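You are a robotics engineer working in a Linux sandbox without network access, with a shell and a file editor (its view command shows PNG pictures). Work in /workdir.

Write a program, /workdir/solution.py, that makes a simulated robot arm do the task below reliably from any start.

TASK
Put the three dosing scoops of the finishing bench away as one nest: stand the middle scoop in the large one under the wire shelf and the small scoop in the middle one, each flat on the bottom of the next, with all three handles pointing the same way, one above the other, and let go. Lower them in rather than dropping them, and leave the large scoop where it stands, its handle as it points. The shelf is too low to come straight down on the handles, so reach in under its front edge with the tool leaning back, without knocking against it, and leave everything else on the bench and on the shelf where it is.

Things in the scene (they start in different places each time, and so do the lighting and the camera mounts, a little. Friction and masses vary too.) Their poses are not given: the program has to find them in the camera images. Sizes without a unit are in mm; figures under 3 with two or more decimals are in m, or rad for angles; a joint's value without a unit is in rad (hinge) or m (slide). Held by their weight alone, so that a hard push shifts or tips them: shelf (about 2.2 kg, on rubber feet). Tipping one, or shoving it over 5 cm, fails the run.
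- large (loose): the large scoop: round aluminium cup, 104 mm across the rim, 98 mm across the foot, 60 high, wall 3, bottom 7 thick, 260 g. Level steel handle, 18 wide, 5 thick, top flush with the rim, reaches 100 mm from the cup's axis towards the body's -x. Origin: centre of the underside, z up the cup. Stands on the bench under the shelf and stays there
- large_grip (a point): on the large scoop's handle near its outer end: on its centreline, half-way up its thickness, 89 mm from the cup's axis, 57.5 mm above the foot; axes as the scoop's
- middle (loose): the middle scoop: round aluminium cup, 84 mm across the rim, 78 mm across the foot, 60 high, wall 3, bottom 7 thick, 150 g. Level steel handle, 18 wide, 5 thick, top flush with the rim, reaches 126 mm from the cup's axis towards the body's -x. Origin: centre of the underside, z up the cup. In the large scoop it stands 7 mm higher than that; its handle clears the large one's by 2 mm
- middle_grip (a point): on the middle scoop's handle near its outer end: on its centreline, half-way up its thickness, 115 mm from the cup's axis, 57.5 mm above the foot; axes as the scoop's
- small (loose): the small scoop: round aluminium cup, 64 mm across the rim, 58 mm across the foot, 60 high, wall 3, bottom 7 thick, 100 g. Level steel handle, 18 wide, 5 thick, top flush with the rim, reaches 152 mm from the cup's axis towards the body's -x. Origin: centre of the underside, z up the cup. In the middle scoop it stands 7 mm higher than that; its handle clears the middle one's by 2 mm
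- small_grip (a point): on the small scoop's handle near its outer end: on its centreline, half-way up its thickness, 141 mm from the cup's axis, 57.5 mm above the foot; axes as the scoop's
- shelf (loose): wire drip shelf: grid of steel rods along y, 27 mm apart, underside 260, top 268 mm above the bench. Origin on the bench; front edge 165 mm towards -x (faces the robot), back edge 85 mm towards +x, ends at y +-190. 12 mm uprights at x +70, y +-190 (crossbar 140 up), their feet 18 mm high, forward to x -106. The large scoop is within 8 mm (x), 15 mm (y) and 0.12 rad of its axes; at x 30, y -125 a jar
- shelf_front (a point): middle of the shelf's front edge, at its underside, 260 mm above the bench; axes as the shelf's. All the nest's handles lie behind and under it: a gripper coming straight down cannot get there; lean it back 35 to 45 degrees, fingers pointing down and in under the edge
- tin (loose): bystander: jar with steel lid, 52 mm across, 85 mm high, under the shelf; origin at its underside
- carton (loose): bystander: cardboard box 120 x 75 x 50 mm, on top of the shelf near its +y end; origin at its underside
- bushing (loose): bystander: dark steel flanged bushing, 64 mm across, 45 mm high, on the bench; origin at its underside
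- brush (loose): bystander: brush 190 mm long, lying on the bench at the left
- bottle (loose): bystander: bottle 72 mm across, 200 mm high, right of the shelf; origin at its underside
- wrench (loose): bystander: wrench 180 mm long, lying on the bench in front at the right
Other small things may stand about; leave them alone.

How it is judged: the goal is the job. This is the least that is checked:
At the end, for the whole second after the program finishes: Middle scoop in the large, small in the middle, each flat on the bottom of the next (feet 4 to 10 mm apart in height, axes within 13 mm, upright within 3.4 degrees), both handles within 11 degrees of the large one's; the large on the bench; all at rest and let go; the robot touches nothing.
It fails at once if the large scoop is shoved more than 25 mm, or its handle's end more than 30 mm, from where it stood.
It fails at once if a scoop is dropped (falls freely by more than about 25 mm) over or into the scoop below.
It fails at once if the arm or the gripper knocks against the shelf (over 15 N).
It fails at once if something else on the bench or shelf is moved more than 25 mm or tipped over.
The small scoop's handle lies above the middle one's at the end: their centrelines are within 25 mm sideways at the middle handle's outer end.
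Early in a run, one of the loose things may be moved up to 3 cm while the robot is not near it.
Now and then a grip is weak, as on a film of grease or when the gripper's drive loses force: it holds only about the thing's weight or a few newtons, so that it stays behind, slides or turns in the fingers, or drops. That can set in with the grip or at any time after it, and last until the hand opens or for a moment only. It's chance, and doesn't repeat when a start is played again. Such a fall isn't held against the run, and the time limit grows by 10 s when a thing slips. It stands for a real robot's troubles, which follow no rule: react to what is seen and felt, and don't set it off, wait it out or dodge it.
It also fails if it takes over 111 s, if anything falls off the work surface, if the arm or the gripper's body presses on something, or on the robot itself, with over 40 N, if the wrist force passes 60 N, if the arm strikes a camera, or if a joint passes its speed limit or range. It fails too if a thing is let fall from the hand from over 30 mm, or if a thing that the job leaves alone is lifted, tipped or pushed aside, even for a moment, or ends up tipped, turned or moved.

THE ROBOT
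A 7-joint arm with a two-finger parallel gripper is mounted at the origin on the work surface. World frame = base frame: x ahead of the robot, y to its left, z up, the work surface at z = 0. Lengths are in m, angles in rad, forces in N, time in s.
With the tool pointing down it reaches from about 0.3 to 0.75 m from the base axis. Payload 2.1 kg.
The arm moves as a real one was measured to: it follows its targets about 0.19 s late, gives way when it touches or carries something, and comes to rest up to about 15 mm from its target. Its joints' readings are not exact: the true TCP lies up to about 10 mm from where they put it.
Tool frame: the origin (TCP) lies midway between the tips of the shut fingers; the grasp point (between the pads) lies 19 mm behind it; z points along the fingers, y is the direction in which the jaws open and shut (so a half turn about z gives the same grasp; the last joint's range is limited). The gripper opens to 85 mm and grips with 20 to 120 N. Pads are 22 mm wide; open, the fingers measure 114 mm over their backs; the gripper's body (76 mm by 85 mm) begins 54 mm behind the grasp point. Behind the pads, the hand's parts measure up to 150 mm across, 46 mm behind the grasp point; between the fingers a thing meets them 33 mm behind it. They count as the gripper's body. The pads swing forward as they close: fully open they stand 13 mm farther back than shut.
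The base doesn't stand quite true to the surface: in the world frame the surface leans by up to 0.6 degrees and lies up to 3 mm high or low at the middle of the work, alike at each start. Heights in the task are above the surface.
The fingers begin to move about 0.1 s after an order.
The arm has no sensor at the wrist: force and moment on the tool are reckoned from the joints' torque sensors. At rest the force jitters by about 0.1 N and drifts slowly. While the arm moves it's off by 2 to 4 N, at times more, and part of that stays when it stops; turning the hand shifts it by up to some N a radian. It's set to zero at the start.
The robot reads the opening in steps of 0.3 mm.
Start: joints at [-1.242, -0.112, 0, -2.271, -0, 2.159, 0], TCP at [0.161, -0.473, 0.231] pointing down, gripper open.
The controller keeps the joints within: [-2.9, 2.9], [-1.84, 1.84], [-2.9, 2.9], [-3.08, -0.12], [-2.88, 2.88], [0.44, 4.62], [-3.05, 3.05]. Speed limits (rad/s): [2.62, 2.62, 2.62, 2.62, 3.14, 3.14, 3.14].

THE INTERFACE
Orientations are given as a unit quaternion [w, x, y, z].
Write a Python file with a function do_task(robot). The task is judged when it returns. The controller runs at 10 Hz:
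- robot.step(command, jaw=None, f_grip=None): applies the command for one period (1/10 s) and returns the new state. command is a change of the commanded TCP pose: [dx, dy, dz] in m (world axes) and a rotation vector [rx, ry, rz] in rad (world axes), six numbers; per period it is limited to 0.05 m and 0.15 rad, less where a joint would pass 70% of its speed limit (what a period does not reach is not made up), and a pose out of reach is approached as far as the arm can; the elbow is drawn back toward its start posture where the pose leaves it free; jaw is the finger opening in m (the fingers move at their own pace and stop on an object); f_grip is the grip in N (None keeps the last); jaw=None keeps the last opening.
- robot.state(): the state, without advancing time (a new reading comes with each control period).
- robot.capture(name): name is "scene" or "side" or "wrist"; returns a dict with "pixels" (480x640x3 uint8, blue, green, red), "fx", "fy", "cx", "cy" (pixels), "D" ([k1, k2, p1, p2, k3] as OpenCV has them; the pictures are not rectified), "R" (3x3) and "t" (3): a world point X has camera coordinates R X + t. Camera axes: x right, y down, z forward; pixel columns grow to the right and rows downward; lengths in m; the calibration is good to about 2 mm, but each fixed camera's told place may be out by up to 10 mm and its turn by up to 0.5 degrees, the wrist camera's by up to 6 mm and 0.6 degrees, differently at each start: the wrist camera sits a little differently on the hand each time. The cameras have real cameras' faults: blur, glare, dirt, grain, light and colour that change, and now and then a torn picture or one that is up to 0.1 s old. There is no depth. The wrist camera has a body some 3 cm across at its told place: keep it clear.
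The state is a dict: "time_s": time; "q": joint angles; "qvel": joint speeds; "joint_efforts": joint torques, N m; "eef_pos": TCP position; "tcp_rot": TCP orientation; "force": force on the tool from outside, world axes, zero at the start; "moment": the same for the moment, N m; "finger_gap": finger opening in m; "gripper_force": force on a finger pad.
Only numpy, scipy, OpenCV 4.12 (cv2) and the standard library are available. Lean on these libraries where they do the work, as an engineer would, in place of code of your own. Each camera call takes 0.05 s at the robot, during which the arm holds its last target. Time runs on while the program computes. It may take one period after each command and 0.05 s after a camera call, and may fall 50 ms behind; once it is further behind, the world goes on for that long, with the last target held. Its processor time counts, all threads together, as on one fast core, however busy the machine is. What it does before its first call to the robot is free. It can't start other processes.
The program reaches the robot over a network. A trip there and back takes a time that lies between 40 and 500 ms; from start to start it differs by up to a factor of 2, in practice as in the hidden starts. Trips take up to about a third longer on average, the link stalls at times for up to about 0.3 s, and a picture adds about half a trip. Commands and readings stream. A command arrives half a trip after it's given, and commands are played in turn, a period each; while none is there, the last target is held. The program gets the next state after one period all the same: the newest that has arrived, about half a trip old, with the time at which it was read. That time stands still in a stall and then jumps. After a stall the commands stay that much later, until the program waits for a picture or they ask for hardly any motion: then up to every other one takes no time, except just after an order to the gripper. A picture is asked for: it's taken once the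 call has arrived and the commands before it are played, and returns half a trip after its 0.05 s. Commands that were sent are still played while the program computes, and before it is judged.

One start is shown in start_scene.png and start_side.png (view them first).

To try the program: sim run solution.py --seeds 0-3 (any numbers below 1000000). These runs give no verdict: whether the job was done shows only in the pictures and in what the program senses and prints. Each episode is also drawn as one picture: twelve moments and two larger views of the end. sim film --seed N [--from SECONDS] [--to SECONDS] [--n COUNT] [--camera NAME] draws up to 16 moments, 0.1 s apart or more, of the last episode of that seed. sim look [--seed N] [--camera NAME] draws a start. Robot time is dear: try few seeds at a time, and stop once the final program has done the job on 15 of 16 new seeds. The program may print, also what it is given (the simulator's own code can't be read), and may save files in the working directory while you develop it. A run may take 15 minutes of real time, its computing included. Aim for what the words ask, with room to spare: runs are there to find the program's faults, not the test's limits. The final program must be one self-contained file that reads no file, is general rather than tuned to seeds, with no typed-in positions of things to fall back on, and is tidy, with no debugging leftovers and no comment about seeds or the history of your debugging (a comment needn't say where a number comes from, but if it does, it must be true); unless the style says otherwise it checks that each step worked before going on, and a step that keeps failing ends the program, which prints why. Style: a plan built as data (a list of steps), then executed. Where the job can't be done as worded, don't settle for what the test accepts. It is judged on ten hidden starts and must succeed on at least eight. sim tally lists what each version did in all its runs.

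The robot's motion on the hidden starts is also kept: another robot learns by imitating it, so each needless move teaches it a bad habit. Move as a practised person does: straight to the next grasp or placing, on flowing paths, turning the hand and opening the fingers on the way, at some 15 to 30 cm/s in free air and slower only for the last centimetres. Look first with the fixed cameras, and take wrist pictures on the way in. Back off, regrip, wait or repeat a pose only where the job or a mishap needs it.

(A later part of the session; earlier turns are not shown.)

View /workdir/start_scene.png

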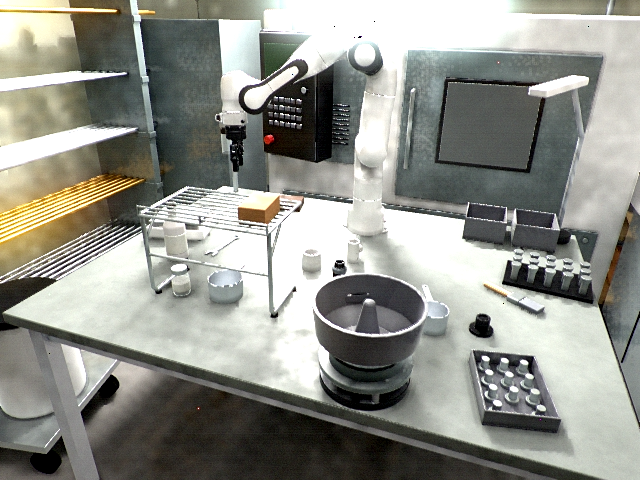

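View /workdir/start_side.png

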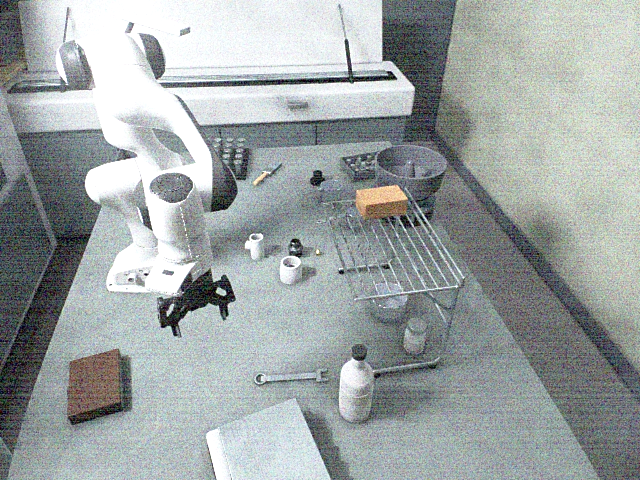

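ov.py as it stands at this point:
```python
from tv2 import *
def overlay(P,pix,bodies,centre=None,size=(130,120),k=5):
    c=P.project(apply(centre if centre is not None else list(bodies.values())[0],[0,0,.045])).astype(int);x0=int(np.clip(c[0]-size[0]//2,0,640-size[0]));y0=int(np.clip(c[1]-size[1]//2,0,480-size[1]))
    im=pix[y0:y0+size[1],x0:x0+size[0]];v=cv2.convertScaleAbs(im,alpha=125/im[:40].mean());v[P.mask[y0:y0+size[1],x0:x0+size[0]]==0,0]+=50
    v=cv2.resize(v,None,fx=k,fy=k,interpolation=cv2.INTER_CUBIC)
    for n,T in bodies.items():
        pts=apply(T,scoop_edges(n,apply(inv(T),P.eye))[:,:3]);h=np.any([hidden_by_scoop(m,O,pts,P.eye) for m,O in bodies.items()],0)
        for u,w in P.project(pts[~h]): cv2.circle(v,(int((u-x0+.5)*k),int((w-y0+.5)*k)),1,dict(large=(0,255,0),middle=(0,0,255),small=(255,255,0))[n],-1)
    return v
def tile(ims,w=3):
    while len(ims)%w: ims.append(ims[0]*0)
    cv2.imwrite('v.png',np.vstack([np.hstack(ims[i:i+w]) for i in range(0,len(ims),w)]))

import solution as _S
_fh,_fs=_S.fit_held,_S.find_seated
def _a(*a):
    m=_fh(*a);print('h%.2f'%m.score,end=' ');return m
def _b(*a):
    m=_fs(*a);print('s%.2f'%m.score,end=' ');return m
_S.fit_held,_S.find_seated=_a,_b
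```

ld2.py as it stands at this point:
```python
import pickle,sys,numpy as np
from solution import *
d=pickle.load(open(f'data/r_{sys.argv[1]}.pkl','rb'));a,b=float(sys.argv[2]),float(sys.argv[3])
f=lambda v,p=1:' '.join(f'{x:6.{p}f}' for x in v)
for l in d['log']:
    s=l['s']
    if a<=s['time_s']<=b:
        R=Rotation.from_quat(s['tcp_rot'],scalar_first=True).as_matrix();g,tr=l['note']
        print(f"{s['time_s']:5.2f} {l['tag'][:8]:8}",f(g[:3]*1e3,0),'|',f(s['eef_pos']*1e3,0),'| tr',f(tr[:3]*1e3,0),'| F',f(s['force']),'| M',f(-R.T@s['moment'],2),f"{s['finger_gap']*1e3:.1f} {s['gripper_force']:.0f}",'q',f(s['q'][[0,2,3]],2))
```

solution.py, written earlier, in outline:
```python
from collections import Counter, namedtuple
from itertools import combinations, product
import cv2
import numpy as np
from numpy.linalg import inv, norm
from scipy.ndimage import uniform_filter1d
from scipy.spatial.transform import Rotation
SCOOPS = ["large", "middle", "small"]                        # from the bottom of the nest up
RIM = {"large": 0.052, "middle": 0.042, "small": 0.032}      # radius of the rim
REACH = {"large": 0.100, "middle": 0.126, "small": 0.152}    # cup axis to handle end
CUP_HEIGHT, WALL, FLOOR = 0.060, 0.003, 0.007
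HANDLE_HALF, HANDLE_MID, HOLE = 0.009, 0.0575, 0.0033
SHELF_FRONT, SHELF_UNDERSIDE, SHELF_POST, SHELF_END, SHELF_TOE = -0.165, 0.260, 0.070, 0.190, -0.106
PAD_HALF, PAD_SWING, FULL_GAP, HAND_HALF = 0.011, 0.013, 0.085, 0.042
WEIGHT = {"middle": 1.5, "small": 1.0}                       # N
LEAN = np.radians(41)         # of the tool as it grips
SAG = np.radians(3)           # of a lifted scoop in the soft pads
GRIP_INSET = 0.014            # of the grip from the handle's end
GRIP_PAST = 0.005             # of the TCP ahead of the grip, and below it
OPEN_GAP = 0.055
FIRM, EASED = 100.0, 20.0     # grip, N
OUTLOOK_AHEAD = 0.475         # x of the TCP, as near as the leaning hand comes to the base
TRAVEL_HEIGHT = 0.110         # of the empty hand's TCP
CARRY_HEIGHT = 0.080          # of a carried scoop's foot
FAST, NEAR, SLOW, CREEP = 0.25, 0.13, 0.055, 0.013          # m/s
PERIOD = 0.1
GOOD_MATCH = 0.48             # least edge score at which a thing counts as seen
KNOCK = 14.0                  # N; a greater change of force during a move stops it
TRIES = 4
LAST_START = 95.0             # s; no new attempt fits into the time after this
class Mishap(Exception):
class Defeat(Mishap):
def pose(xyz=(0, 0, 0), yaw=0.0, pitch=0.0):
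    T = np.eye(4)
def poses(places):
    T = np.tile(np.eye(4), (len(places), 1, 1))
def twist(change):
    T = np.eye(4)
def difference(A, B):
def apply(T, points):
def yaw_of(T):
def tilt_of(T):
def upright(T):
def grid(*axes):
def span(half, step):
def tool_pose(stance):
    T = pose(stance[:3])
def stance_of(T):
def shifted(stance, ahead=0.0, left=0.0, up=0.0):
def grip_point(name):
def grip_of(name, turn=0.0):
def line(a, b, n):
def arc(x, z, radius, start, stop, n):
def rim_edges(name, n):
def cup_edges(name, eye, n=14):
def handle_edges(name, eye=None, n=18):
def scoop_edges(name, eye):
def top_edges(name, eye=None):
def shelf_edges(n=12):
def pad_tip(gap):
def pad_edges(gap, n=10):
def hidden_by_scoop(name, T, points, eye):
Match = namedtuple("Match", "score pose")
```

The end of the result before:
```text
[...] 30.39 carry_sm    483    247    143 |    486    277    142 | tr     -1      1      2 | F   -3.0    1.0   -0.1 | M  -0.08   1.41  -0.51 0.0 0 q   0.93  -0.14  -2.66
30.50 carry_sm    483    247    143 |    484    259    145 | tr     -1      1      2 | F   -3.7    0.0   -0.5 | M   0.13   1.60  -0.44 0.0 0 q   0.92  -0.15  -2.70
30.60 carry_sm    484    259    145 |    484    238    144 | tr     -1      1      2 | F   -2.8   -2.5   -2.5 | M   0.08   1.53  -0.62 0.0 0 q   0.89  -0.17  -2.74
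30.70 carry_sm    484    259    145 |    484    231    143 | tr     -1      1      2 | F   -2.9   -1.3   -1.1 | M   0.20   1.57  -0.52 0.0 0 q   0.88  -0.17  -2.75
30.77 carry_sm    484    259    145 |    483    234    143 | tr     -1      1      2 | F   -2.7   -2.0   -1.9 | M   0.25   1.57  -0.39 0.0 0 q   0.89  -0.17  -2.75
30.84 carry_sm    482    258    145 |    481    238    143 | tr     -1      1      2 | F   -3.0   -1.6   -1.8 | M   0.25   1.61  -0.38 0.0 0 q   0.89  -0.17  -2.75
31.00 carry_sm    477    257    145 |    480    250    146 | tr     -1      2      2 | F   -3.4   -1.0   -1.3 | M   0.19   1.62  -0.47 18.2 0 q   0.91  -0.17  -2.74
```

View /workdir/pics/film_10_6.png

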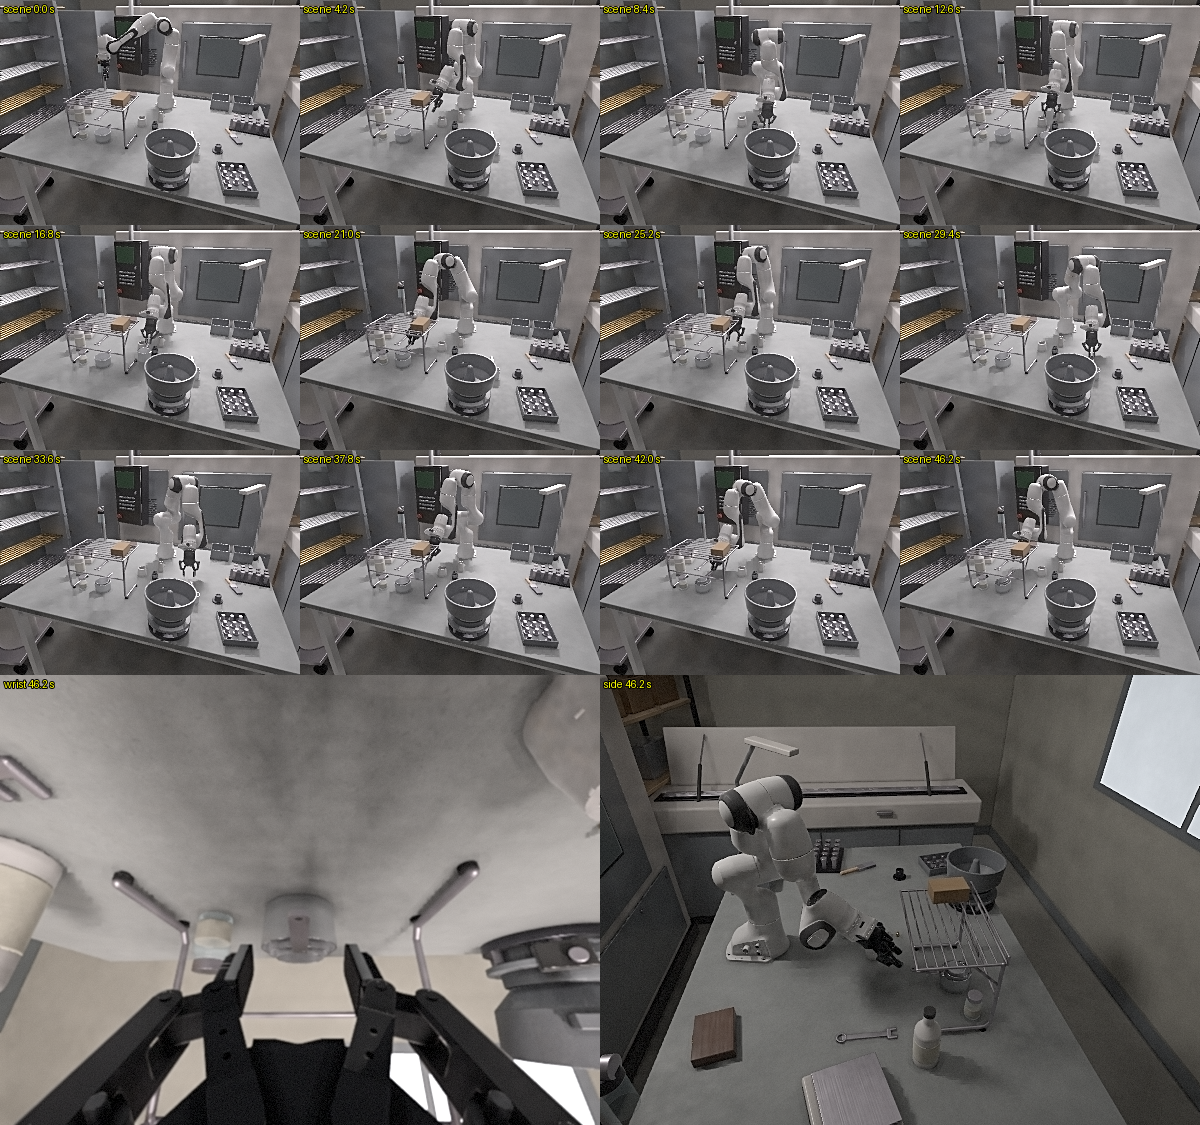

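```bash
cd /workdir && cat > ld3.py <<'E'
import pickle,sys,numpy as np
from solution import *
np.set_printoptions(precision=2,suppress=True,linewidth=220,floatmode='fixed')
def load(n):
    d=pickle.load(open(f'data/r_{n}.pkl','rb'));S=[l['s'] for l in d['log']]
    J=np.array([jacobian_and_inertia(s['q'])[0] for s in S]);W=np.array([np.r_[s['force'],s['moment']] for s in S])
    R=np.array([Rotation.from_quat(s['tcp_rot'],scalar_first=True).as_matrix() for s in S])
    return d,S,J,W,R
if __name__=='__main__':
  for n in(3,4):
    d,S,J,W,R=load(n);E=np.array([s['joint_efforts'] for s in S])
    for L in(0,.05,.1,.1734,.2,.25,.28):
        M=W[:,3:]+np.cross(-L*R[:,:,2],W[:,:3])
        tau=np.einsum('nij,ni->nj',J,np.c_[W[:,:3],M])
        print(L,np.median(np.abs(np.diff(tau,2,axis=0)),0),np.median(np.abs(np.diff(tau+E,2,axis=0)),0))
    print('E',np.median(np.abs(np.diff(E,2,axis=0)),0))
E
python3 ld3.py
```

```text
0 [0.44 0.61 0.47 0.64 0.24 0.41 0.13] [0.19 0.44 0.18 0.25 0.12 0.18 0.04]
0.05 [0.42 0.58 0.45 0.61 0.22 0.38 0.13] [0.17 0.41 0.16 0.25 0.10 0.14 0.04]
0.1 [0.39 0.54 0.43 0.58 0.21 0.33 0.13] [0.16 0.39 0.15 0.22 0.08 0.10 0.04]
0.1734 [0.36 0.48 0.39 0.53 0.16 0.28 0.13] [0.16 0.35 0.14 0.22 0.07 0.06 0.04]
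0.2 [0.35 0.46 0.38 0.51 0.16 0.27 0.13] [0.15 0.35 0.15 0.21 0.07 0.08 0.04]
0.25 [0.33 0.43 0.36 0.48 0.14 0.23 0.13] [0.15 0.37 0.17 0.23 0.08 0.12 0.04]
0.28 [0.32 0.41 0.36 0.47 0.14 0.21 0.13] [0.16 0.38 0.18 0.25 0.09 0.13 0.04]
E [0.43 0.64 0.47 0.66 0.24 0.30 0.17]
0 [0.45 0.44 0.48 0.46 0.20 0.27 0.10] [0.22 0.44 0.19 0.29 0.13 0.18 0.05]
0.05 [0.42 0.41 0.46 0.44 0.18 0.24 0.10] [0.20 0.42 0.17 0.27 0.10 0.14 0.05]
0.1 [0.40 0.40 0.44 0.40 0.16 0.22 0.10] [0.19 0.41 0.15 0.23 0.08 0.11 0.05]
0.1734 [0.36 0.35 0.40 0.36 0.14 0.16 0.10] [0.17 0.42 0.14 0.20 0.07 0.08 0.05]
0.2 [0.34 0.34 0.38 0.34 0.12 0.15 0.10] [0.18 0.41 0.14 0.20 0.07 0.08 0.05]
0.25 [0.32 0.32 0.34 0.32 0.11 0.12 0.10] [0.19 0.42 0.14 0.20 0.09 0.11 0.05]
0.28 [0.30 0.30 0.33 0.30 0.10 0.10 0.10] [0.19 0.42 0.16 0.19 0.10 0.13 0.05]
E [0.39 0.52 0.37 0.48 0.20 0.20 0.15]
```

```bash
cd /workdir && cat > ld4.py <<'E'
from ld3 import *
import cv2
rows=[]
for n in map(int,sys.argv[1:]):
    d,S,J,W,R=load(n);t=np.array([s['time_s'] for s in S])
    Wt=np.c_[np.einsum('nji,nj->ni',R,W[:,:3]),np.einsum('nji,nj->ni',R,W[:,3:])]
    C=np.cov(np.diff(Wt,2,axis=0).T)/6
    sig=[]
    for i in range(len(S)):
        r=R[i].T@(np.array([np.cos(stance_of(np.r_[np.c_[R[i],[0,0,0]],[[0,0,0,1]]])[3]),0,0])*0.115+[0,0,-.03])+[0,0,.1734];f=R[i].T@[0,0,-1];w0=np.r_[f,np.cross(r,f)]
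        sig.append(w0)
    w0=np.median(sig,0);g=np.linalg.solve(C,w0);g/=g@w0
    print(n,w0,g,'sd GLS',np.sqrt(g@C@g),'sd My',np.sqrt(C[4,4])/abs(w0[4]))
    im=np.full((300,1800,3),255,np.uint8)
    for y,c in((Wt@g,(0,0,255)),(Wt[:,4]/w0[4],(255,0,0)),(np.array([s['gripper_force'] for s in S])/100,(0,160,0)),(np.array([s['eef_pos'][2] for s in S])*10,(0,0,0))):
        y=y-(np.median(y[60:]) if c[0]+c[2] else 3)
        cv2.polylines(im,[np.c_[t*38,150-y*40].astype(np.int32)],False,c)
    for k in range(-3,4): cv2.line(im,(0,150+40*k),(1800,150+40*k),(220,220,220))
    rows.append(im)
cv2.imwrite('v.png',np.vstack(rows))
E
python3 ld4.py 3 4 0
```

View /workdir/v.png

```text
3 [-0.66 -0.00  0.75 -0.00 -0.23 -0.00] [ 0.57 -0.39  0.05 -3.84 -5.87  7.35] sd GLS 0.1774227821435061 sd My 0.6327171069589815
4 [-0.66 -0.00  0.75  0.01 -0.23  0.01] [ 0.13  0.48 -0.33  6.24 -5.77 -3.89] sd GLS 0.24128247774362033 sd My 0.35753249546785126
0 [-0.70  0.00  0.71 -0.01 -0.23 -0.01] [ -0.96  -0.05   0.16  -1.57  -0.54 -11.90] sd GLS 0.12839746034042293 sd My 0.20535484488429015
```

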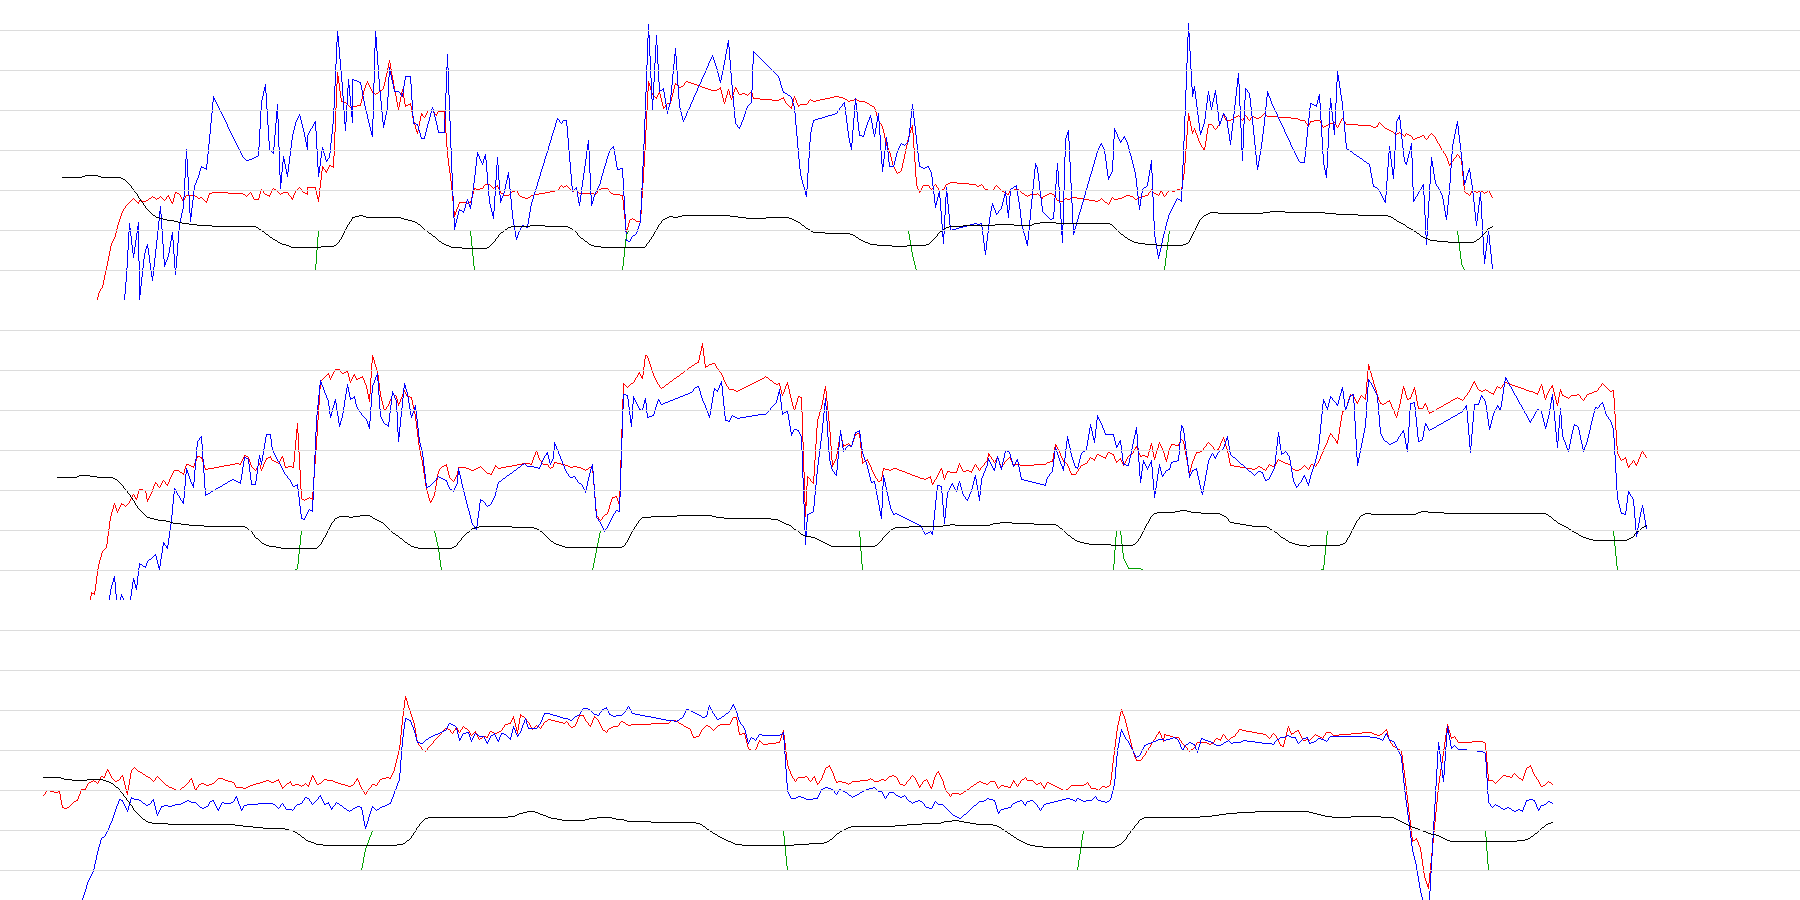

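```bash
cd /workdir && cat > ld4.py <<'E'
from ld3 import *
import cv2
rows=[]
for n in map(int,sys.argv[1:]):
    d,S,J,W,R=load(n);t=np.array([s['time_s'] for s in S])
    Wt=np.c_[np.einsum('nji,nj->ni',R,W[:,:3]),np.einsum('nji,nj->ni',R,W[:,3:])]
    k=[i for i,s in enumerate(S) if s['gripper_force']>5][0]-2
    f=np.array([-.66,0,.75]);w0=np.r_[f,0,-.23,0]
    ys=[]
    for X,w in((Wt,w0),(W,np.r_[0,0,-1,0,.23,0])):
        C=np.cov(np.diff(X[:k],2,axis=0).T)/6;print(np.sqrt(np.linalg.eigvalsh(C))*100)
        g=np.linalg.solve(C+np.diag([.1]*3+[.015]*3)**2,w);g/=g@w;ys.append(X@g);print(g)
    im=np.full((300,1800,3),255,np.uint8)
    for y,c in((ys[0],(0,0,255)),(ys[1],(255,0,0)),(np.array([s['gripper_force'] for s in S])/100,(0,160,0)),(np.array([s['eef_pos'][2] for s in S])*10,(0,0,0))):
        y=y-(y[k]+1 if c[0]+c[2] else 3)
        cv2.polylines(im,[np.c_[t*38,150-y*40].astype(np.int32)],False,c)
    for k in range(-3,4): cv2.line(im,(0,150+40*k),(1800,150+40*k),(220,220,220))
    rows.append(im)
cv2.imwrite('v2.png',np.vstack(rows))
E
python3 ld4.py 3 4 0; cat t6.py
```

View /workdir/v2.png

```text
[ 0.68  3.03  4.38 42.33 48.99 56.10]
[ 0.01  0.28  0.25 -1.32 -3.58  6.00]
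[ 2.57  3.77  4.14 44.32 48.30 54.38]
[ 0.55 -0.85 -0.44  3.60  2.42 -2.07]
[ 0.75  1.98  3.96 48.05 54.60 62.15]
[ 0.29 -0.07  0.33  0.68 -4.13 -1.80]
[ 2.56  3.93  5.70 41.06 54.67 66.43]
[ 0.33  0.33 -0.39 -1.80  2.66  0.39]
[ 0.40  1.03  1.76 37.02 45.67 58.17]
[-0.14 -0.00  0.08 -0.54 -3.69  0.18]
[ 1.01  1.39  2.72 38.22 47.93 55.30]
[-0.06 -0.01 -0.21 -0.81  3.45 -0.23]
from ov import *
ims=[]
for f,seq in(('r_0',(('middle',6,7),('small',15,16))),('r_2',(('middle',13,14),))):
    d=pickle.load(open(f'data/{f}.pkl','rb'));r=Replay(d['pics'][:3]);j=Job(r);j.survey('middle')
    for n,a,b in seq:
        j.held,j.hold,j.hold_measured=n,grip_of(n,SAG),False
        for k in(a,b):
            r.q=[d['pics'][k]];P,tool=j.look();print(k,j.measure_both(P,tool));sh('hold',Match(0,j.hold@np.diag([1,-1,-1,1])));B={n:tool@inv(j.hold),**j.nested()}
            for q in j.nest[1:]: sh(q,Match(0,inv(j.scoops['large'])@j.scoops[q]))
            if k==a: ims.append(overlay(P,d['pics'][k]['cam']['pixels'],B))
            if n=='small': ims.append(overlay(P,d['pics'][k]['cam']['pixels'],B,B['large']))
        k={7:11,16:20,14:15}[b];j.held=None;j.scoops[n]=np.eye(4);r.q=[d['pics'][k]]*3;print('in nest',j.in_nest(n));P,_=j.look()
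        ims.append(overlay(P,d['pics'][k]['cam']['pixels'],j.nested()))
        for q in j.nest[1:]: sh(q,Match(0,inv(j.scoops['large'])@j.scoops[q]))
tile(ims)
```

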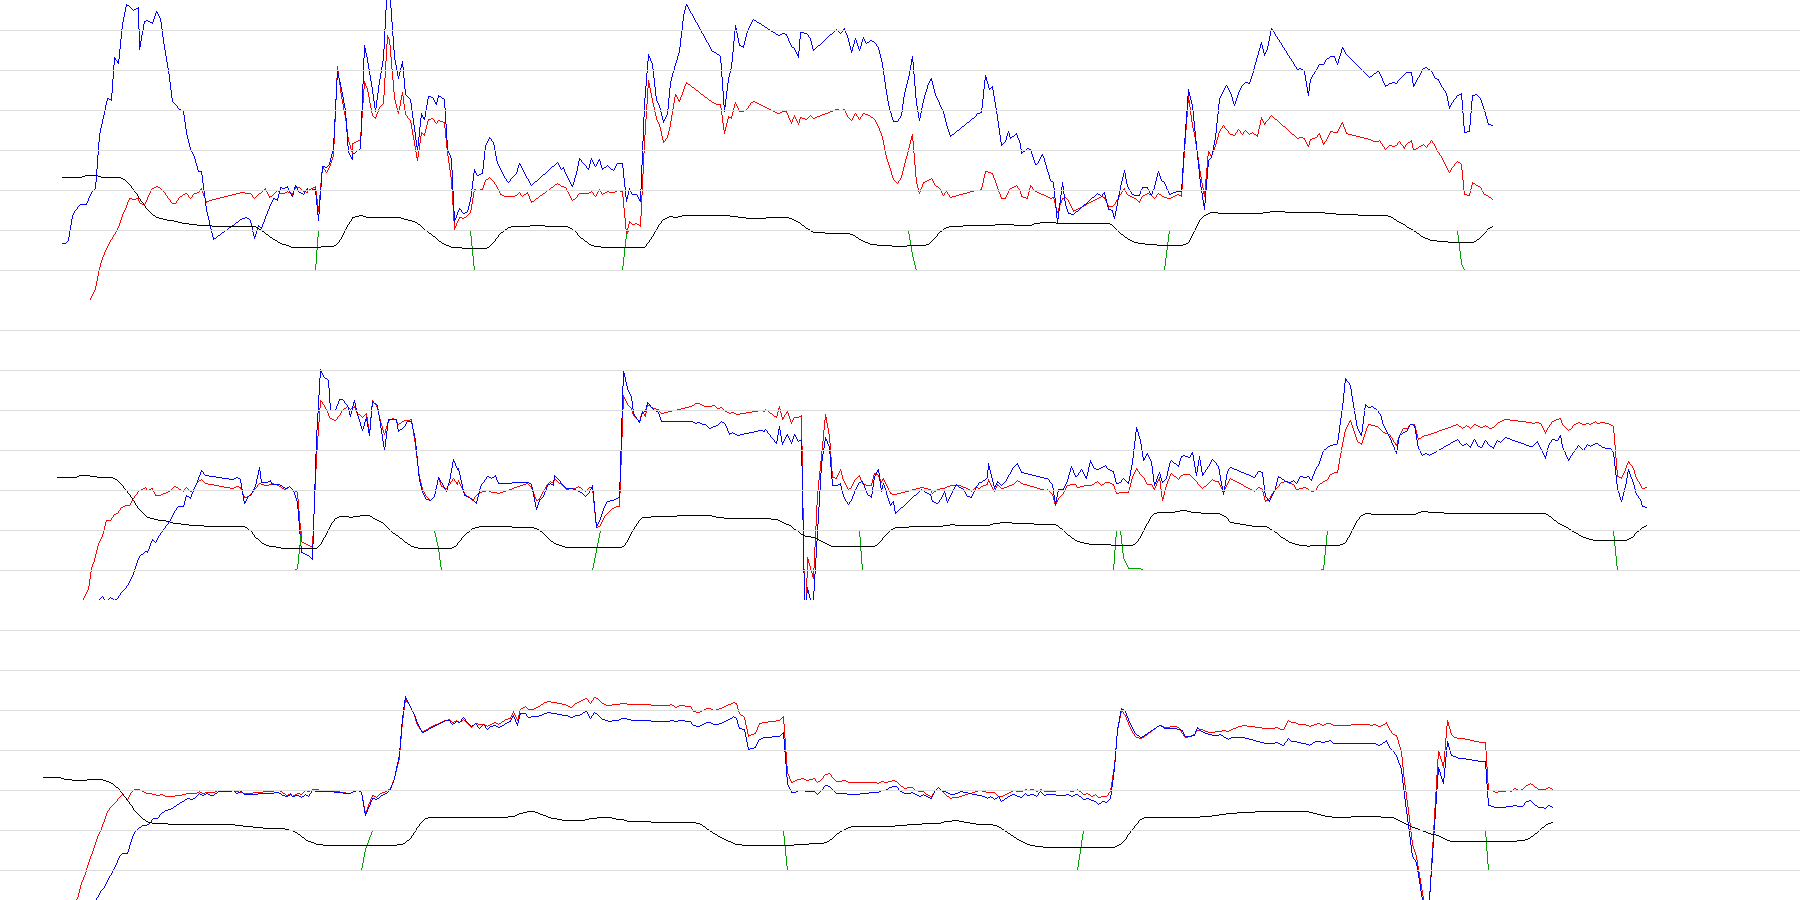

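```bash
cd /workdir && cat > t7.py <<'E'
from ov import *
def replay(n):
    d=pickle.load(open(f'data/r_{n}.pkl','rb'));r=Replay(d['pics'][:3]);j=Job(r);j.survey('middle');return d,r,j
def restore(j,p):
    s=p['job'];j.scoops,j.nest,j.held,j.hold=dict(s['scoops']),list(s['nest']),s['held'],s['hold']
if __name__=='__main__':
  ims=[]
  for n in sys.argv[1:]:
    d,r,j=replay(n);hold=None
    for k,p in enumerate(d['pics']):
        if p['name']=='wrist' and p['job']['held']:
            restore(j,p);j.hold_measured=not p['tag'].startswith('carry')
            if j.hold_measured: j.hold=hold
            r.q=[p];P,tool=j.look();print(n,k,p['tag'],j.measure_both(P,tool),end='');hold=j.hold;sh('hold',Match(0,j.hold@np.diag([1,-1,-1,1])))
            B={j.held:tool@inv(j.hold),**j.nested()};ims.append(overlay(P,p['cam']['pixels'],B,size=(110,130),k=4))
  tile(ims,4)
E
python3 t7.py 3 4; python3 ld2.py 4 19.8 23 | cut -c1-130
```

View /workdir/v.png

```text
h0.67 h0.67 3 5 carry_middle True    hold 0.00 [-105.5   -0.2   54.8] [  0.9 -42.7  -0.4]
h0.72 h0.72 3 6 line_up_middle True    hold 0.00 [-105.8   -0.1   54.8] [  0.9 -42.8  -0.5]
h0.68 h0.45 3 7 lower_middle True    hold 0.00 [-105.4   -0.2   54.9] [  0.8 -42.7  -0.5]
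h0.58 h0.46 s0.60 3 10 carry_small True    hold 0.00 [-124.3   -0.3   55.2] [ -0.9 -41.    0.6]
h0.61 h0.50 s0.66 3 11 line_up_small True    hold 0.00 [-124.4   -0.2   55.2] [ -0.7 -41.    0.6]
h0.60 h0.60 4 5 carry_middle True    hold 0.00 [-104.9   -0.2   55.4] [  0.1 -41.8   0.6]
h0.63 h0.42 4 6 line_up_middle True    hold 0.00 [-104.2   -0.2   55.2] [  0.1 -41.5   0.6]
h0.52 h0.52 s0.59 4 10 carry_small True    hold 0.00 [-136.6    0.1   58.9] [ -0.1 -45.7   0. ]
h0.54 h0.40 s0.60 4 11 line_up_small True    hold 0.00 [-136.7   -0.1   58.9] [ -0.1 -45.7  -0. ]
20.02 lower_mi    539   -253    129 |    539   -252    129 | tr     -0      1     -2 | F   -2.9   -0.6   -2.3 | M   0.25   1.88  -
20.12 lower_mi    539   -253    127 |    539   -252    129 | tr     -0      1     -2 | F   -2.9   -0.6   -2.3 | M   0.24   1.88  -
20.15 lower_mi    540   -254    125 |    539   -252    129 | tr     -0      1     -2 | F   -2.8   -0.4   -2.3 | M   0.23   1.88  -
20.15 lower_mi    540   -255    120 |    539   -252    129 | tr     -0      1     -2 | F   -2.8   -0.4   -2.3 | M   0.23   1.88  -
20.43 lower_mi    541   -256    115 |    539   -252    126 | tr     -0      1     -2 | F   -3.5   -0.3   -1.0 | M   0.39   1.95  -
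20.51 lower_mi    541   -256    108 |    540   -253    123 | tr     -0      0     -2 | F   -3.6   -1.5   -1.9 | M   0.54   2.03  -
20.60 lower_mi    541   -256    101 |    541   -254    120 | tr     -0      0     -2 | F   -3.3   -2.0   -1.4 | M   0.57   1.88  -
20.73 lower_mi    541   -256     94 |    541   -254    114 | tr     -0      0     -2 | F   -3.0   -0.5   -1.7 | M   0.32   1.91  -
20.82 lower_mi    541   -256     87 |    542   -255    108 | tr     -0      0     -2 | F   -2.5   -0.2   -1.8 | M   0.19   1.76  -
20.92 lower_mi    541   -256     80 |    542   -256    101 | tr     -0      0     -2 | F   -2.2   -1.5   -2.8 | M   0.30   1.80  -
21.01 lower_mi    541   -256     74 |    542   -255     95 | tr     -1      0     -2 | F   -2.7   -1.7   -1.4 | M   0.48   1.79  -
21.09 lower_mi    541   -256     69 |    541   -253     90 | tr     -1      0     -2 | F   -2.4   -1.6   -1.4 | M   0.47   1.75  -
21.20 lower_mi    541   -256     65 |    541   -252     83 | tr     -1     -0     -2 | F  -10.1   -0.6    6.3 | M   0.71   1.15  -
21.26 lower_mi    541   -256     62 |    541   -253     83 | tr     -0     -0     -2 | F   -5.4   -0.2    3.6 | M   0.52   1.32  -
21.42 lower_mi    541   -256     60 |    541   -256     81 | tr     -0     -0     -2 | F   -6.3   -0.6    4.4 | M   0.66   1.33  -
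21.52 lower_mi    541   -256     59 |    539   -258     77 | tr     -0     -0     -2 | F   -4.1   -0.5    1.3 | M   0.32   1.57  -
21.62 lower_mi    541   -256     57 |    537   -258     72 | tr     -0     -0     -2 | F   -4.0   -0.4   -2.3 | M   0.20   1.75  -
21.73 lower_mi    541   -256     56 |    536   -257     66 | tr     -0     -0     -2 | F   -3.7   -1.4   -1.4 | M   0.53   1.97  -
21.82 lower_mi    541   -256     55 |    536   -256     61 | tr      0     -0     -2 | F   -2.2   -0.7   -2.4 | M   0.22   1.63  -
21.91 lower_mi    541   -256     54 |    537   -255     60 | tr      0     -0     -2 | F   -3.3   -0.5   -0.8 | M   0.37   1.56  -
22.00 lower_mi    541   -256     53 |    538   -254     60 | tr      1     -0     -2 | F   -3.1   -0.4   -1.5 | M   0.24   1.53  -
22.12 lower_mi    541   -256     53 |    539   -254     60 | tr      1     -0     -2 | F   -4.4   -0.1   -0.7 | M   0.36   1.79  -
22.21 lower_mi    541   -256     53 |    540   -255     59 | tr      1     -0     -2 | F   -4.1    0.1   -0.1 | M   0.35   1.67  -
22.32 release_    540   -255     59 |    541   -255     59 | tr      1     -0     -2 | F   -4.6    0.2   -0.1 | M   0.32   1.71  -
22.42 release_    540   -255     59 |    541   -255     59 | tr      1     -0     -2 | F   -4.6   -0.7   -0.5 | M   0.41   1.70  -
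22.52 release_    540   -255     59 |    542   -256     59 | tr      1     -0     -2 | F   -4.7   -0.2   -1.4 | M   0.27   1.78  -
22.61 release_    538   -254     61 |    542   -256     59 | tr      1     -0     -2 | F   -4.5   -0.2   -2.0 | M   0.20   1.79  -
22.69 release_    535   -254     65 |    542   -256     59 | tr      0     -0     -2 | F   -3.7    0.1   -2.7 | M   0.08   1.66  -
22.82 release_    530   -254     71 |    541   -255     59 | tr      0     -0     -2 | F   -3.6   -0.1   -1.0 | M   0.24   1.58  -
22.93 release_    523   -254     78 |    540   -254     58 | tr      0     -0     -2 | F   -3.2   -1.3   -0.8 | M   0.41   1.49  -
```

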